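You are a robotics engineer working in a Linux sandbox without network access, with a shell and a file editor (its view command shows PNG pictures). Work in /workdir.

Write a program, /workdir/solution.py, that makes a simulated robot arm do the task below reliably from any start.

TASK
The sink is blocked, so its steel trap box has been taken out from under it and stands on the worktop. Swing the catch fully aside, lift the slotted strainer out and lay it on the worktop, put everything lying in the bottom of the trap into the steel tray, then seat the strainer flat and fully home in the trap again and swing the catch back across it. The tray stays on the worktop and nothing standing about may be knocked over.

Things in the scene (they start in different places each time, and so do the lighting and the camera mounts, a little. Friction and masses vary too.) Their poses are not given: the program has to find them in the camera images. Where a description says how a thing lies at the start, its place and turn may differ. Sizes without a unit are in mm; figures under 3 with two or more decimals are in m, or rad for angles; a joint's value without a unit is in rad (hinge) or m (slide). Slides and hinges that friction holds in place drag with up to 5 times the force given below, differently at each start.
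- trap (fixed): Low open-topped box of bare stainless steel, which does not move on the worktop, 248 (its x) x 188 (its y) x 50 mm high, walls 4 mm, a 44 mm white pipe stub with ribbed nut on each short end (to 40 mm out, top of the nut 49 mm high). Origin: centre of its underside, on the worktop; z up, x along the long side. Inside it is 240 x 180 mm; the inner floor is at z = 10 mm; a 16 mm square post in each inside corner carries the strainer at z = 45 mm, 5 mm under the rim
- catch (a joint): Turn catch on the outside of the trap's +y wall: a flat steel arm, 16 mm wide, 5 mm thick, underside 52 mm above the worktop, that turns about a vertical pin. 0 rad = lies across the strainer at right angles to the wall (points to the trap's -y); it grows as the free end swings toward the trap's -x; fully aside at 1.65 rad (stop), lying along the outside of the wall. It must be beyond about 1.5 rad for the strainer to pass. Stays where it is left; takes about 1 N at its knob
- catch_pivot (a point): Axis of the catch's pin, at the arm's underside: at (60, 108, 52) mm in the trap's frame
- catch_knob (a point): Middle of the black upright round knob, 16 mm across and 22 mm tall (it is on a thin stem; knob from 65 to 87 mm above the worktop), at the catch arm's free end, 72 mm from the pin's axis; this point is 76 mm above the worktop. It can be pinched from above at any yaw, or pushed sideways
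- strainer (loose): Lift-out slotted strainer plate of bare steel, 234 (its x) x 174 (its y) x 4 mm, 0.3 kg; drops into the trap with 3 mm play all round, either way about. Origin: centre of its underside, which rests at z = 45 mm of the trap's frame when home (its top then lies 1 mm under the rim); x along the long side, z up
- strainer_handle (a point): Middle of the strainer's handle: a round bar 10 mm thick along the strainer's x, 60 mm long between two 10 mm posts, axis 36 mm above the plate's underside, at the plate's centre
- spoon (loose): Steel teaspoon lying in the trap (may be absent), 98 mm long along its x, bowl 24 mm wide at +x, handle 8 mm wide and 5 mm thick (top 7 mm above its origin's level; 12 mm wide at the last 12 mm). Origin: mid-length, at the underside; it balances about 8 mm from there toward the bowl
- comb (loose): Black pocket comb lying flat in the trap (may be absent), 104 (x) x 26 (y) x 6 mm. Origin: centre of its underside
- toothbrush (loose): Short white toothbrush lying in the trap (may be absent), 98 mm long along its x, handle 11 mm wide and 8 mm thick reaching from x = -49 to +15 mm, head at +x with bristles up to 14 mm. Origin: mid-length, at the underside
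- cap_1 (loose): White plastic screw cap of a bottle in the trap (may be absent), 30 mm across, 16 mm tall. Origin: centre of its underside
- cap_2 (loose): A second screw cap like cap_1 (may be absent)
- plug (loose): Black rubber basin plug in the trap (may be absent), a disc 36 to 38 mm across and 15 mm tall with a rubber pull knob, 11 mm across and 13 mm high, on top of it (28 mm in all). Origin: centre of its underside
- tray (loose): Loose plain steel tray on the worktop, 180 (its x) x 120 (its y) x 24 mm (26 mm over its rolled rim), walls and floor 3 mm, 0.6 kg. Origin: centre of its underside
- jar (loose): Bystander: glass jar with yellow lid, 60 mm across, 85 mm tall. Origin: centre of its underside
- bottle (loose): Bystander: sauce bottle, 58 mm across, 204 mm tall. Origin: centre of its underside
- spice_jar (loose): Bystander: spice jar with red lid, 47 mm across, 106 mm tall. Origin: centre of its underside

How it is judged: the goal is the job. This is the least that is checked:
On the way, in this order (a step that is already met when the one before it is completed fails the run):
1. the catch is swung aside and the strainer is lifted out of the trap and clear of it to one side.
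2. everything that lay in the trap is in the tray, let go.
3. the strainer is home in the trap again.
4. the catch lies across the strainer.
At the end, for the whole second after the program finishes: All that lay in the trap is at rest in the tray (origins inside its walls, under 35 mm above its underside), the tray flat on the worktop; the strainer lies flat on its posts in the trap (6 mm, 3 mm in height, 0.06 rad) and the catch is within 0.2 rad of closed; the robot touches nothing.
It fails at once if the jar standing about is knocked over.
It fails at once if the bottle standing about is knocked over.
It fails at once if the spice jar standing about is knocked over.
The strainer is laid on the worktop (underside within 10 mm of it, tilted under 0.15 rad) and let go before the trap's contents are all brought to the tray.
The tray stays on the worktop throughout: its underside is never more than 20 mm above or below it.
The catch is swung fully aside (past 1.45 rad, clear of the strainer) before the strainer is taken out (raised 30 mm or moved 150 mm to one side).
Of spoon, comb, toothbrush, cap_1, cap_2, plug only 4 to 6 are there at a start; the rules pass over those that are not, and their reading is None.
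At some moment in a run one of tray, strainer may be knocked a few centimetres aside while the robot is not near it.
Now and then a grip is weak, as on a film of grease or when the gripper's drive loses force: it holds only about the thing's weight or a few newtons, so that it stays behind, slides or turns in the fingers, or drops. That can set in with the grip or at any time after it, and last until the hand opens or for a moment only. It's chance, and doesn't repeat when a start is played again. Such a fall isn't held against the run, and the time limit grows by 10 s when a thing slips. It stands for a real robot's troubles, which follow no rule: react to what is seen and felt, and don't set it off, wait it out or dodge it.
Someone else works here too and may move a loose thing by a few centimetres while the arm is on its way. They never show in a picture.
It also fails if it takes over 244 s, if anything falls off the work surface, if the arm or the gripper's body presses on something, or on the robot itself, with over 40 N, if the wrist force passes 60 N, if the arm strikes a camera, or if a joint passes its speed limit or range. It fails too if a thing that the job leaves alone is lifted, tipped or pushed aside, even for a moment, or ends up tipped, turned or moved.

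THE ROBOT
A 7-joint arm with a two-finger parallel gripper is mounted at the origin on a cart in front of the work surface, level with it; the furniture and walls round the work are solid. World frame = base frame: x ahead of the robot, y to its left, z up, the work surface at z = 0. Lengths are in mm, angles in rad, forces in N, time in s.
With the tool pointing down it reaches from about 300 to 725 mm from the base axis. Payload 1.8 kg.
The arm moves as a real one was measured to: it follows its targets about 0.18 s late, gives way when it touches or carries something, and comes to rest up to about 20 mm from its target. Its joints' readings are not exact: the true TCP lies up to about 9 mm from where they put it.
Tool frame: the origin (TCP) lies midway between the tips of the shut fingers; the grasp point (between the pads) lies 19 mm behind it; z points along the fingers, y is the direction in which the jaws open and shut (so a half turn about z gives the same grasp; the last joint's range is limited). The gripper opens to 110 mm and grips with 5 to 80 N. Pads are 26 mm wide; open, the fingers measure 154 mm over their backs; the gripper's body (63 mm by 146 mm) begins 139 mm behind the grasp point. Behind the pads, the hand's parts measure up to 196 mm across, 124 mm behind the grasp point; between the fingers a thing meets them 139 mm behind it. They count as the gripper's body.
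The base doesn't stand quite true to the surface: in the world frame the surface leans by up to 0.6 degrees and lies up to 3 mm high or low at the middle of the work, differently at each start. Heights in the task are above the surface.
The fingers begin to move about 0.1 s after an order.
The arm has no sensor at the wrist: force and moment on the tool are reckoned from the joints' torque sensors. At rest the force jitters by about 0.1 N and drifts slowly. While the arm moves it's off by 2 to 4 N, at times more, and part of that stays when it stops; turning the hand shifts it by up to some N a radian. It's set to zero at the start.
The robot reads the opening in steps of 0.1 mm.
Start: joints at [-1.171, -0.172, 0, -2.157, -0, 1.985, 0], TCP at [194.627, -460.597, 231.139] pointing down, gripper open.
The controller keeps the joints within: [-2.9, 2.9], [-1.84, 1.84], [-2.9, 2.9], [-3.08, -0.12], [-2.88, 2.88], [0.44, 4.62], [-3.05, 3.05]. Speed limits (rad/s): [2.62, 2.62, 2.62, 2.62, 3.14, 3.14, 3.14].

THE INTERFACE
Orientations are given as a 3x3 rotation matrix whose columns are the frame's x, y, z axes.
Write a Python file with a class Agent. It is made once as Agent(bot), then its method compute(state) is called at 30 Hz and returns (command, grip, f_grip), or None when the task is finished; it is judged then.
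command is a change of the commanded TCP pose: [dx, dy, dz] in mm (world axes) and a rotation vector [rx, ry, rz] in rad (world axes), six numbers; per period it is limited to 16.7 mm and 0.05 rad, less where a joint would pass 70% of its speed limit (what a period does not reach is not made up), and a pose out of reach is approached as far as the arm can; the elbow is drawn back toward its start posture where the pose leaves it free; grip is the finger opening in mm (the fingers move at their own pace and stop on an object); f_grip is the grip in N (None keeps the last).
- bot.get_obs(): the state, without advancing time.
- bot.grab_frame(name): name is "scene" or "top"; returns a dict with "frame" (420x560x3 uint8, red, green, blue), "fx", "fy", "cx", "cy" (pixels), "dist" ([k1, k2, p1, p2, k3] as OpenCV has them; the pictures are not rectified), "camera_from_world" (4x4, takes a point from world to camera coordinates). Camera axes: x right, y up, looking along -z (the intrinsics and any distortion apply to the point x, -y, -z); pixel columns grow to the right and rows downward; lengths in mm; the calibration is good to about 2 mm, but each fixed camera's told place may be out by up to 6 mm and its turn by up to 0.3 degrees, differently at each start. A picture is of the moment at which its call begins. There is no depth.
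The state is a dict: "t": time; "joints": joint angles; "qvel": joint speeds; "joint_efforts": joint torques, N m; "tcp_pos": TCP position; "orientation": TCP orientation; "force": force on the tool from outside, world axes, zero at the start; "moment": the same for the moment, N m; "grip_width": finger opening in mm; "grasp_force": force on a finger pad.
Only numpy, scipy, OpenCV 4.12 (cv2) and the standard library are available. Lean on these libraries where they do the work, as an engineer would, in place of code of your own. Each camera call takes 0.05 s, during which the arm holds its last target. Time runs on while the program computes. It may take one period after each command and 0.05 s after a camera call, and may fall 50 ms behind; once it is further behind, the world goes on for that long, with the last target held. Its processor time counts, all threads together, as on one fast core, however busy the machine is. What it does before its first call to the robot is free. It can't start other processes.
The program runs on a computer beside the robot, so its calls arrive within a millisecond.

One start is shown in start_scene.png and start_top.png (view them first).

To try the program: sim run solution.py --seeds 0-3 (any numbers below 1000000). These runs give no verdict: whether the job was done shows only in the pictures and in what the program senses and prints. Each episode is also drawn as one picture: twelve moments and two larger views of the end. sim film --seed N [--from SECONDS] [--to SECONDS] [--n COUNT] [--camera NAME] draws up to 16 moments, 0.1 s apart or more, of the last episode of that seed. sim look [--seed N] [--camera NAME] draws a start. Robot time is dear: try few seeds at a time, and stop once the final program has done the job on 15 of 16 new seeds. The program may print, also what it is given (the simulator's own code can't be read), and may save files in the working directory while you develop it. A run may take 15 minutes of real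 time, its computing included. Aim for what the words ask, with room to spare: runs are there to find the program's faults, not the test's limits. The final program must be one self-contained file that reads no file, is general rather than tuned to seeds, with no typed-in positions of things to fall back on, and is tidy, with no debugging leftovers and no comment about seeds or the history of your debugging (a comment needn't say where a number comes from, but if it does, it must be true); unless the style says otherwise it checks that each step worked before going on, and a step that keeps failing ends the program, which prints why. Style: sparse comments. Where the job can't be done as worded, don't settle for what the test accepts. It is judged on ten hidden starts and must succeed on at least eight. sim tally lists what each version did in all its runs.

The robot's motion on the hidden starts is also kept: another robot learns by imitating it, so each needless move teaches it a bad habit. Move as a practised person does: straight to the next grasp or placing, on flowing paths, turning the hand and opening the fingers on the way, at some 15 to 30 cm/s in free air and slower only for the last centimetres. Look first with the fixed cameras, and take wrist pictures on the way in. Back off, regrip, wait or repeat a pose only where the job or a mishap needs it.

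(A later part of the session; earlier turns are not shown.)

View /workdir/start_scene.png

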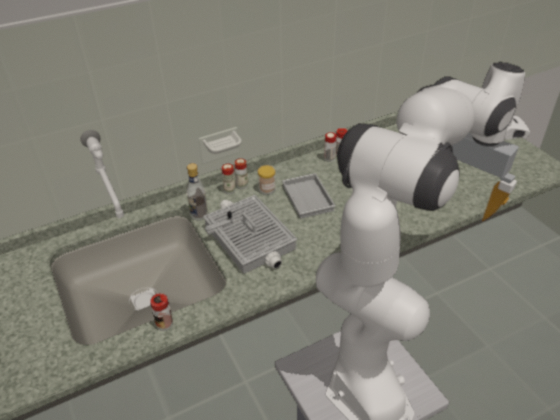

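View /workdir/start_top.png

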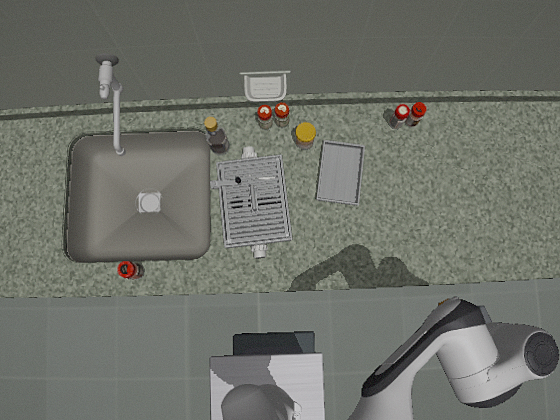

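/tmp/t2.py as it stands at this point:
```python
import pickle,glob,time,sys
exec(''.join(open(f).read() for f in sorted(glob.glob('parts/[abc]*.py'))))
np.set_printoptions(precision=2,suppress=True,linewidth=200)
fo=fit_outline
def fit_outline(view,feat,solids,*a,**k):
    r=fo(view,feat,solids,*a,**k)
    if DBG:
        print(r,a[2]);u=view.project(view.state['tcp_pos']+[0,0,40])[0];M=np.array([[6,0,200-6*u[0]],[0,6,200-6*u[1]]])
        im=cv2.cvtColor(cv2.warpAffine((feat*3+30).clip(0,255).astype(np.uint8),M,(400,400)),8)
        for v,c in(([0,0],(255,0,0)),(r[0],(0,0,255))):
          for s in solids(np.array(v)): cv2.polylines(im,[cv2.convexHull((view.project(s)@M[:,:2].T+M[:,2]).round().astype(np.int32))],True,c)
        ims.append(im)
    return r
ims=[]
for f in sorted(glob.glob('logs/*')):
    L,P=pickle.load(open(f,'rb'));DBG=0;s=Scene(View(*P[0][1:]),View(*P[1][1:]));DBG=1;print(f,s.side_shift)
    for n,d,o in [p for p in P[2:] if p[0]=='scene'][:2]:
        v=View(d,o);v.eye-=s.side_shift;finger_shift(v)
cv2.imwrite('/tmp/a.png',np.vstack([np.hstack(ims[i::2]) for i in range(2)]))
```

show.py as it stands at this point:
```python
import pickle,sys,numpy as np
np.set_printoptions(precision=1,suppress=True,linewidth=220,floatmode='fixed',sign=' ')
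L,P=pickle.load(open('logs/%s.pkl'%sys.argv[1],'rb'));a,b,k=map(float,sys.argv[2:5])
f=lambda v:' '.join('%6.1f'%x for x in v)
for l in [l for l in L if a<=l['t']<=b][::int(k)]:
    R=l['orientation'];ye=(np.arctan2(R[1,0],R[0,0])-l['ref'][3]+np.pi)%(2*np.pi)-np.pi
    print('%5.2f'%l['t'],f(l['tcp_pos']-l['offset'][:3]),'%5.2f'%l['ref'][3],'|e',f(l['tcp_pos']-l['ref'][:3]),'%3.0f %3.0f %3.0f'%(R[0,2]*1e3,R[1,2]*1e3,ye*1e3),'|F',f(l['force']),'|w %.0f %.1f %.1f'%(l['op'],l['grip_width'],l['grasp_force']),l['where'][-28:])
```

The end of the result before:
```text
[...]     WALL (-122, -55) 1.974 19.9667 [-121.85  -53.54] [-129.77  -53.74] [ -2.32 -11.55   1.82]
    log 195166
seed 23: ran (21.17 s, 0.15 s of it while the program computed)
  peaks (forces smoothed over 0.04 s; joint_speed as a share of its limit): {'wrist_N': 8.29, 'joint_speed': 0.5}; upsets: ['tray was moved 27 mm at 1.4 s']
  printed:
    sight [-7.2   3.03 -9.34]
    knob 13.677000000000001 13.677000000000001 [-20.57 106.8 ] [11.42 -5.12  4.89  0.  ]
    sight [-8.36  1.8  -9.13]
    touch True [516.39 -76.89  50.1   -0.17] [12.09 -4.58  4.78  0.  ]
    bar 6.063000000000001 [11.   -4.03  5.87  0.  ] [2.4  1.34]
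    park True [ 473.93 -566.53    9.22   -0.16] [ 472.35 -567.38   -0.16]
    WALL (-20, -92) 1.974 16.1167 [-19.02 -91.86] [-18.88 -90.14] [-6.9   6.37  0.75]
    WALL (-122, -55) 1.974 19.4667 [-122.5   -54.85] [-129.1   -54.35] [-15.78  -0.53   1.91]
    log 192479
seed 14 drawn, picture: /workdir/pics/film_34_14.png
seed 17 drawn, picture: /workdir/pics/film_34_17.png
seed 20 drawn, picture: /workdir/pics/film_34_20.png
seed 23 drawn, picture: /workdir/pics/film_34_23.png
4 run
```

```bash
cd /workdir; cat > /tmp/t2.py <<'E'
import pickle,glob,time,sys
exec(''.join(open(f).read() for f in sorted(glob.glob('parts/[abc]*.py'))))
np.set_printoptions(precision=1,suppress=True,linewidth=200)
GT={'190869':(-1.55,.38),'188910':(-3.5,4.07),'195166':(-7.8,2.26),'192479':(-7.1,1.86)}
ims=[];im2=[]
for f,g in GT.items():
    L,P=pickle.load(open('logs/%s.pkl'%f,'rb'));top=View(*P[0][1:]);side=View(*P[1][1:]);s=Scene(top,side)
    off=L[-1]['offset'][:3]+np.r_[turn(s.trap[2])@g,0];print(f,s.side_shift,'true offset',off)
    side.eye-=s.side_shift
    u=side.project([*s.trap[:2],25])[0];M=np.array([[4,0,240-4*u[0]],[0,4,200-4*u[1]]])
    for im in(cv2.warpAffine(side.image[...,::-1].astype(np.uint8),M,(480,400),flags=2),cv2.cvtColor(cv2.warpAffine((side.blueness*800+180).clip(0,255).astype(np.uint8),M,(480,400)),8)):
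        B=side.project(box(s.trap,TRAP,0,RIM,LIP))@M[:,:2].T+M[:,2]
        for b in B:cv2.circle(im,b.round().astype(int).tolist(),2,(0,0,255),-1)
        ims.append(im)
    for n,d,o in [p for p in P[2:] if p[0]=='scene' and p[2]['grip_width']>30]:
        v=View(d,o);v.eye-=s.side_shift;r=finger_shift(v)
        sight=o['tcp_pos']-v.eye;sight/=np.linalg.norm(sight);h=np.cross(sight,[0,0,1]);h/=np.linalg.norm(h);up=np.cross(h,sight)
        if r:
          e=r[1]@r[0]+off
          print('  %.1f'%o['t'],to_local(s.trap,o['tcp_pos'][:2]),'%.0f yaw %.2f'%(o['tcp_pos'][2],np.arctan2(*o['orientation'][1::-1,0])),np.array([e@h,e@up]))
cv2.imwrite('/tmp/a.png',np.vstack([np.hstack(ims[i::2]) for i in range(2)]))
E
python3 /tmp/t2.py
```

View /tmp/a.png

```text
190869 [2.4 1.1 1.7] true offset [  7.1 -11.2   3.1]
  2.6 [20.8  7.8] 161 yaw -1.40 [-0.2  1.1]
  7.2 [ 2.1 -8.2] 76 yaw 0.14 [ 1.2 -3.3]
  15.0 [  4.5 -14.3] 73 yaw 0.15 [ 1.3 -3.9]
  15.3 [  1.6 -46. ] 78 yaw 0.15 [ 0.8 -3.3]
  15.5 [-10.7 -98.6] 73 yaw 0.14 [ 0.3 -4. ]
  15.8 [ -14.1 -103.6] 42 yaw 0.14 [ 0.6 -3.4]
  16.2 [ -12.  -104.9] 41 yaw 0.14 [ 0.5 -2.9]
  17.3 [ -11.8 -105.7] 42 yaw 0.15 [ 0.5 -3.2]
  17.6 [ -15.3 -104.6] 67 yaw 0.20 [ 0.  -3.7]
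  17.8 [-32.5 -97.7] 80 yaw 0.42 [0.6 0.1]
  18.1 [-52.8 -89.6] 79 yaw 0.71 [0.1 0.3]
  18.3 [-72.4 -83.7] 78 yaw 1.00 [-0.4  4.5]
  18.6 [-92.7 -77.6] 78 yaw 1.30 [0.2 2.1]
  18.8 [-109.4  -70.5] 76 yaw 1.59 [-0.7  1.2]
  19.1 [-118.5  -66.4] 48 yaw 1.78 [-1.   1.4]
  19.5 [-115.1  -66.7] 42 yaw 1.76 [-1.   1.4]
188910 [6.  1.7 4.6] true offset [10.3 -8.6  3.6]
  2.3 [27.7  6.8] 159 yaw -0.15 [-2.5 -4.8]
  6.0 [12.7 -8.4] 84 yaw -0.06 [-1.7 -2.3]
  12.4 [ 14.2 -12.7] 74 yaw -0.05 [-1.5 -1.9]
  12.7 [  7.6 -43.1] 78 yaw -0.05 [-2.1 -1.9]
  12.9 [ -4.9 -96.9] 75 yaw -0.06 [-4.4 -0.5]
  13.2 [  -8.1 -103.5] 44 yaw -0.06 [-7.7  5.5]
  13.6 [  -6.1 -104. ] 42 yaw -0.05 [-6.9  3.8]
  14.7 [  -4.7 -102.4] 42 yaw -0.05 [-4.4  0.7]
  14.9 [  -7.  -103.1] 68 yaw -0.10 [-4.9 -0.6]
  15.4 [-44.4 -87.9] 80 yaw -0.61 [-4.6 -3.2]
  15.7 [-63.6 -82. ] 79 yaw -0.90 [-4.9 -0.9]
  15.9 [-84.4 -76.4] 79 yaw -1.20 [-4.6 -0.1]
195166 [ 4.  -1.6  4.7] true offset [6.6 1.7 4.5]
  2.6 [26.9  5.5] 161 yaw -0.07 [ 1.  -6.7]
  6.3 [14.5  1.5] 83 yaw 0.00 [ 2.  -3.9]
  14.7 [13.7 -2.5] 74 yaw 0.01 [ 2.2 -3.7]
  14.9 [  8.6 -33.3] 78 yaw 0.01 [ 1.1 -3.5]
  15.2 [ -4.4 -87.1] 74 yaw 0.00 [ 1.3 -4.3]
  15.4 [ -6.3 -91.5] 45 yaw 0.00 [ 1.2 -3.7]
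  15.8 [ -4.6 -91.8] 43 yaw 0.01 [ 1.5 -4.1]
  16.9 [ -4.6 -93.6] 44 yaw 0.01 [ 1.4 -3.8]
  17.2 [ -8.1 -93.2] 69 yaw 0.06 [ 1.3 -3.2]
  17.4 [-26.3 -87.5] 81 yaw 0.28 [ 2.6 -1. ]
  17.7 [-46.1 -79.3] 80 yaw 0.57 [ 1.  -0.8]
  17.9 [-65.5 -73. ] 80 yaw 0.86 [-0.9  3.8]
  18.2 [-84.5 -64.1] 80 yaw 1.16 [0.2 3.8]
  18.4 [-101.5  -57.5] 77 yaw 1.45 [0.9 1.3]
  18.7 [-110.7  -53.8] 49 yaw 1.64 [ 1.  -2.1]
  19.1 [-107.6  -54.3] 43 yaw 1.62 [ 0.9 -1.2]
192479 [ 0.8  1.6 -0. ] true offset [ 4.3 -1.1  5.9]
  2.5 [30.8  1.9] 159 yaw -0.97 [-0.5 -4.9]
  6.4 [12.2 -1.5] 81 yaw -0.17 [ 1.2 -5.1]
  14.2 [ 9.7 -4.9] 76 yaw -0.16 [ 0.9 -4.9]
  14.4 [  6.4 -35.9] 79 yaw -0.16 [ 0.4 -5. ]
  14.7 [ -4.9 -89.1] 76 yaw -0.17 [ 0.9 -5.5]
  14.9 [-10.6 -92.9] 46 yaw -0.16 [ 0.8 -6. ]
  15.3 [ -7.5 -94. ] 45 yaw -0.16 [ 0.5 -5.1]
  16.4 [ -7.4 -94.4] 45 yaw -0.16 [ 0.5 -5.4]
  16.7 [-10.9 -94.5] 69 yaw -0.12 [ 0.4 -4.9]
  16.9 [-27.9 -88.8] 82 yaw 0.11 [ 0.4 -4.5]
  17.2 [-47.9 -80.7] 81 yaw 0.40 [-0.3 -1.3]
  17.4 [-67.7 -73.5] 81 yaw 0.69 [-0.1  1.2]
  17.7 [-87.6 -66.5] 81 yaw 0.98 [1.2 1.6]
  17.9 [-104.1  -59.2] 78 yaw 1.27 [0.7 0.1]
  18.2 [-114.4  -56.7] 50 yaw 1.47 [1.5 0.5]
  18.6 [-111.1  -57.1] 44 yaw 1.45 [ 1.  -0.5]
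```

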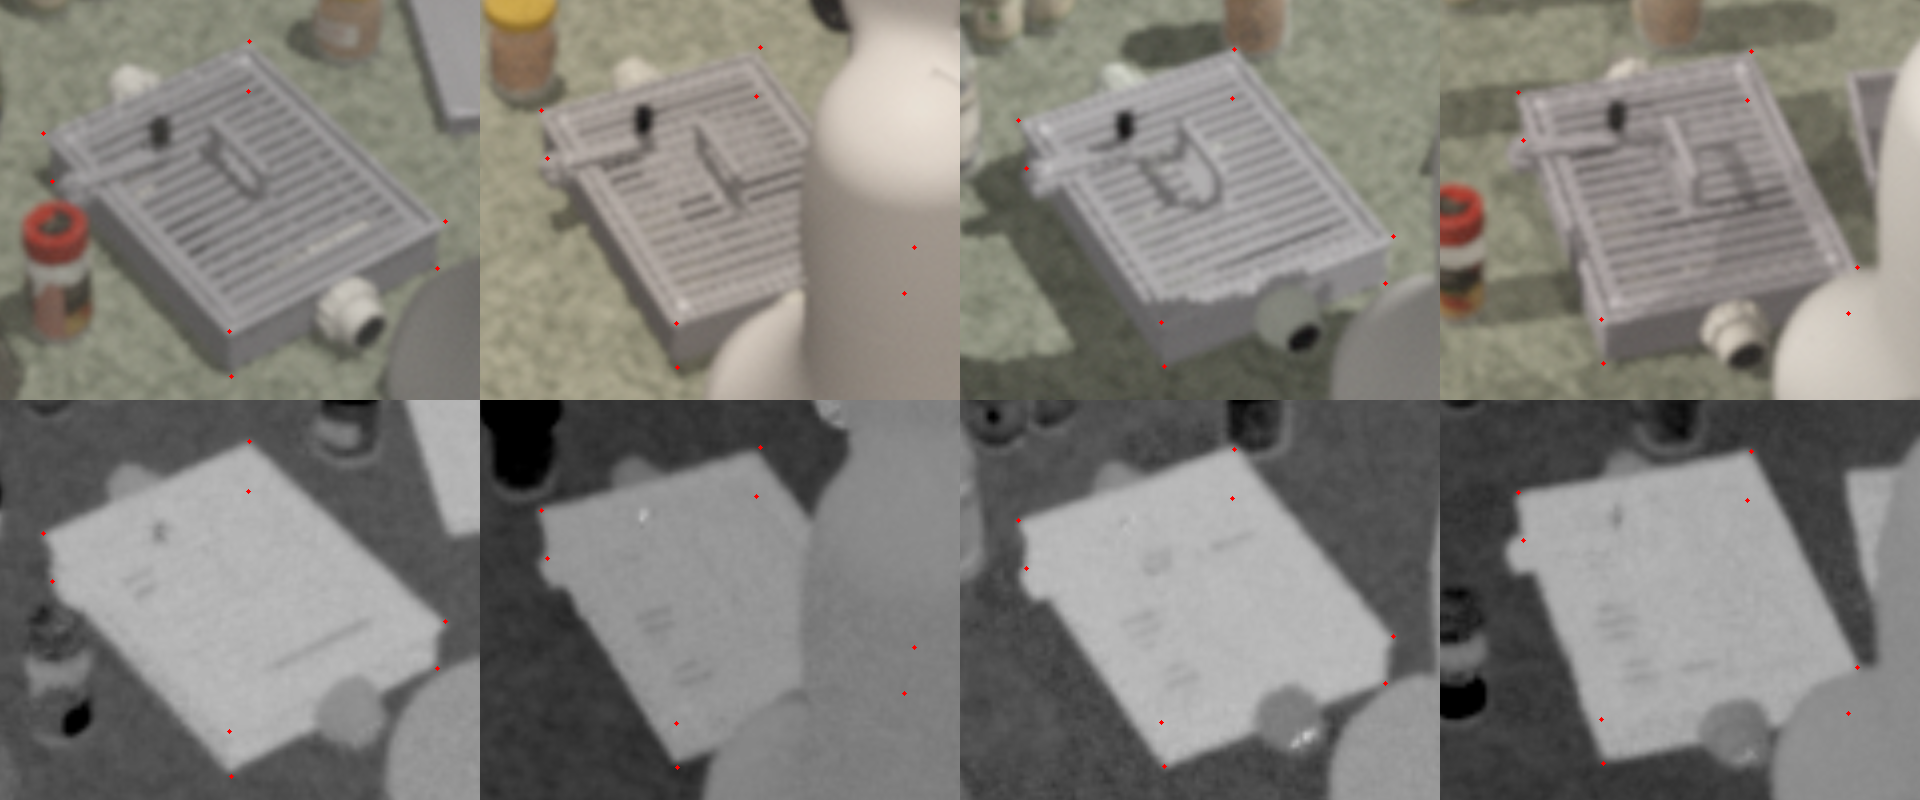

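```bash
cd /workdir; cat > /tmp/t3.py <<'E'
import pickle,glob,time,sys
exec(''.join(open(f).read() for f in sorted(glob.glob('parts/[abc]*.py'))))
from scipy.special import ndtr
np.set_printoptions(precision=2,suppress=True,linewidth=200)
GT={'190869':(-1.55,.38),'188910':(-3.5,4.07),'195166':(-7.8,2.26),'192479':(-7.1,1.86)}
D=[]
def sd(poly,Q):
    a=poly[cv2.convexHull(poly.astype(np.float32),returnPoints=False)[:,0]]; e=np.roll(a,-1,0)-a; n=np.c_[e[:,1],-e[:,0]]; n/=np.linalg.norm(n,axis=1)[:,None]+1e-9
    return Q@n.T-(a*n).sum(1)
def solid(o,prof,w,y0):
    return np.array([[[a*w/2,s*(o['grip_width']/2+y0+b*t),-h] for h,t in prof for a in(-1,1) for b in(0,1)] for s in(-1,1)])@o['orientation'].T+o['tcp_pos']
for k,(f,g) in enumerate(GT.items()):
    L,P=pickle.load(open('logs/%s.pkl'%f,'rb'));top=View(*P[0][1:]);side=View(*P[1][1:]);s=Scene(top,side)
    off=L[-1]['offset'][:3]+np.r_[turn(s.trap[2])@g,0];bg=side.image@np.float32([1,-.5,-.5]);bg[side.hidden>0]=0
    pp=[p for p in P[2:] if p[0]=='scene' and p[2]['grip_width']>30]
    for n,d,o in pp[:4] if k==1 else pp:
        v=View(d,o);v.eye-=s.side_shift;F=v.image@np.float32([1,-.5,-.5])
        sight=o['tcp_pos']-v.eye;sight/=np.linalg.norm(sight);h=np.cross(sight,[0,0,1]);h/=np.linalg.norm(h);A=np.array([h,np.cross(h,sight)])
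        u=v.project(o['tcp_pos']-off)[0].round();Q=(np.mgrid[-35:36,-40:20].reshape(2,-1).T+u)
        near=np.min([sd(v.project(x-off),Q).max(1) for x in solid(o,[(0,3),(55,24)],26,0)],0)<3
        far=np.min([sd(v.project(x-off),Q).max(1) for x in solid(o,[(90,45),(150,45)],36,0)],0)>2
        Q=Q[near&far];i=Q.astype(int)
        D.append((k,v,o,off,A,Q,F[i[:,1],i[:,0]],bg[i[:,1],i[:,0]]))
def r1(p,d,sh):
    k,v,o,off,A,Q,F,B=d;z0,t0,t1,t2,w,y0,sg=p
    a=np.minimum(1,sum(ndtr(-sd(v.project(x-off+sh@A),Q).max(1)/sg) for x in solid(o,[(z0,t0),(40,t1),(90,t2)],w,y0)))
    M=np.c_[a,1-a,(1-a)*B];return M@np.linalg.lstsq(M,F,rcond=None)[0]-F
def res(x):
    sh=x[7:].reshape(4,2);return np.r_[np.concatenate([r1(x[:7],d,sh[d[0]]) for d in D]),sh.mean(0)*300]
r=least_squares(res,[0,2,18,36,25,.5,1]+[0]*8,loss='soft_l1',f_scale=4,diff_step=None);print(r.x,r.fun.std())
for p in(r.x[:7],):
  for d in D:
    q=least_squares(lambda s:r1(p,d,s),[0,0.],loss='soft_l1',f_scale=4);print(d[0],'yaw %.2f z %.0f'%(np.arctan2(*d[2]['orientation'][1::-1,0]),d[2]['tcp_pos'][2]),q.x,'%.1f'%q.fun.std(),len(d[5]))
E
python3 /tmp/t3.py
cat > /tmp/t4.py <<'E'
import pickle,glob,time,sys
exec(''.join(open(f).read() for f in sorted(glob.glob('parts/[abc]*.py'))))
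ims=[]
for f in sorted(glob.glob('logs/*')):
    L,P=pickle.load(open(f,'rb'));s=Scene(View(*P[0][1:]),View(*P[1][1:]))
    v=View(*[p for p in P[2:] if p[0]=='top'][0][1:]);g=Grid(s.trap,(260,200),.6)
    im=v.rectify(v.image,g,FLOOR+5,how=cv2.INTER_CUBIC)[...,::-1].clip(0,255).astype(np.uint8);cv2.putText(im,f[5:11],(5,20),0,.6,(0,255,255),2)
    b=v.rectify(v.blueness,g,FLOOR+5);b=cv2.cvtColor(((b-np.median(b))*1200+128).clip(0,255).astype(np.uint8),8)
    ims.append(np.hstack([im,b]))
ims.append(ims[0]*0)
cv2.imwrite('/tmp/a.png',np.vstack([np.hstack(ims[i*2:i*2+2]) for i in range(len(ims)//2)]))
E
python3 /tmp/t4.py
```

View /tmp/a.png

```text
[-0.16 -0.   20.62 37.87 25.57  1.11  1.05  0.33  0.38 -2.28  0.39  1.15 -0.67  0.54 -0.09] 4.589397157774806
0 yaw -1.40 z 161 [-0.03  1.56] 2.1 583
0 yaw 0.14 z 76 [ 1.28 -0.52] 2.9 588
0 yaw 0.15 z 73 [ 1.14 -0.21] 2.6 584
0 yaw 0.15 z 78 [ 0.81 -0.63] 2.6 569
0 yaw 0.14 z 73 [ 0.3  -0.48] 2.2 562
0 yaw 0.14 z 42 [ 0.4  -0.97] 2.3 552
0 yaw 0.14 z 41 [ 0.36 -0.45] 2.4 551
0 yaw 0.15 z 42 [ 0.41 -1.03] 2.4 537
0 yaw 0.20 z 67 [ 0.16 -0.37] 2.6 550
0 yaw 0.42 z 80 [ 0.54 -0.27] 2.7 486
0 yaw 0.71 z 79 [0.11 0.61] 3.6 373
0 yaw 1.00 z 78 [-1.    0.41] 2.0 217
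0 yaw 1.30 z 78 [-0.72  0.88] 2.8 344
0 yaw 1.59 z 76 [-0.64  1.32] 3.1 484
0 yaw 1.78 z 48 [0.15 1.75] 2.5 540
0 yaw 1.76 z 42 [0.25 1.92] 2.4 526
1 yaw -0.15 z 159 [-2.86  0.47] 8.8 598
1 yaw -0.06 z 84 [-1.87  0.19] 3.0 575
1 yaw -0.05 z 74 [-2.07  0.52] 3.3 569
1 yaw -0.05 z 78 [-2.46  0.28] 3.2 569
2 yaw -0.07 z 161 [ 0.77 -1.9 ] 3.9 594
2 yaw 0.00 z 83 [ 1.49 -0.93] 4.1 565
2 yaw 0.01 z 74 [ 1.57 -0.69] 4.3 567
2 yaw 0.01 z 78 [ 1.28 -0.83] 4.1 572
2 yaw 0.00 z 74 [ 1.18 -0.94] 4.0 562
2 yaw 0.00 z 45 [ 1.3  -1.41] 4.2 560
2 yaw 0.01 z 43 [ 1.29 -1.29] 4.0 550
2 yaw 0.01 z 44 [ 1.39 -1.51] 4.1 548
2 yaw 0.06 z 69 [ 1.25 -1.14] 4.4 556
2 yaw 0.28 z 81 [ 1.34 -0.95] 5.1 532
2 yaw 0.57 z 80 [ 1.16 -0.09] 5.4 438
2 yaw 0.86 z 80 [0.51 0.13] 3.8 292
2 yaw 1.16 z 80 [-0.03 -0.08] 2.9 267
2 yaw 1.45 z 77 [-0.07  0.32] 5.1 415
2 yaw 1.64 z 49 [1.08 0.32] 7.8 480
2 yaw 1.62 z 43 [0.77 0.38] 7.5 477
3 yaw -0.97 z 159 [-0.74 -1.04] 5.5 610
3 yaw -0.17 z 81 [ 1.55 -0.94] 3.1 553
3 yaw -0.16 z 76 [ 1.14 -0.37] 3.0 536
3 yaw -0.16 z 79 [ 1.17 -0.69] 3.4 556
3 yaw -0.17 z 76 [ 1.02 -0.23] 4.2 546
3 yaw -0.16 z 46 [ 1.16 -1.2 ] 3.6 539
3 yaw -0.16 z 45 [ 0.97 -0.45] 3.8 533
3 yaw -0.16 z 45 [ 0.91 -0.71] 3.8 528
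3 yaw -0.12 z 69 [ 0.36 -0.06] 4.1 553
3 yaw 0.11 z 82 [-0.55  0.44] 7.2 564
3 yaw 0.40 z 81 [-0.52 -0.06] 7.6 500
3 yaw 0.69 z 81 [0.34 0.75] 5.8 378
3 yaw 0.98 z 81 [0.34 1.41] 3.1 212
3 yaw 1.27 z 78 [-0.34  0.76] 4.8 324
3 yaw 1.47 z 50 [0.1  0.41] 6.2 407
3 yaw 1.45 z 44 [0.14 0.54] 5.9 393
```

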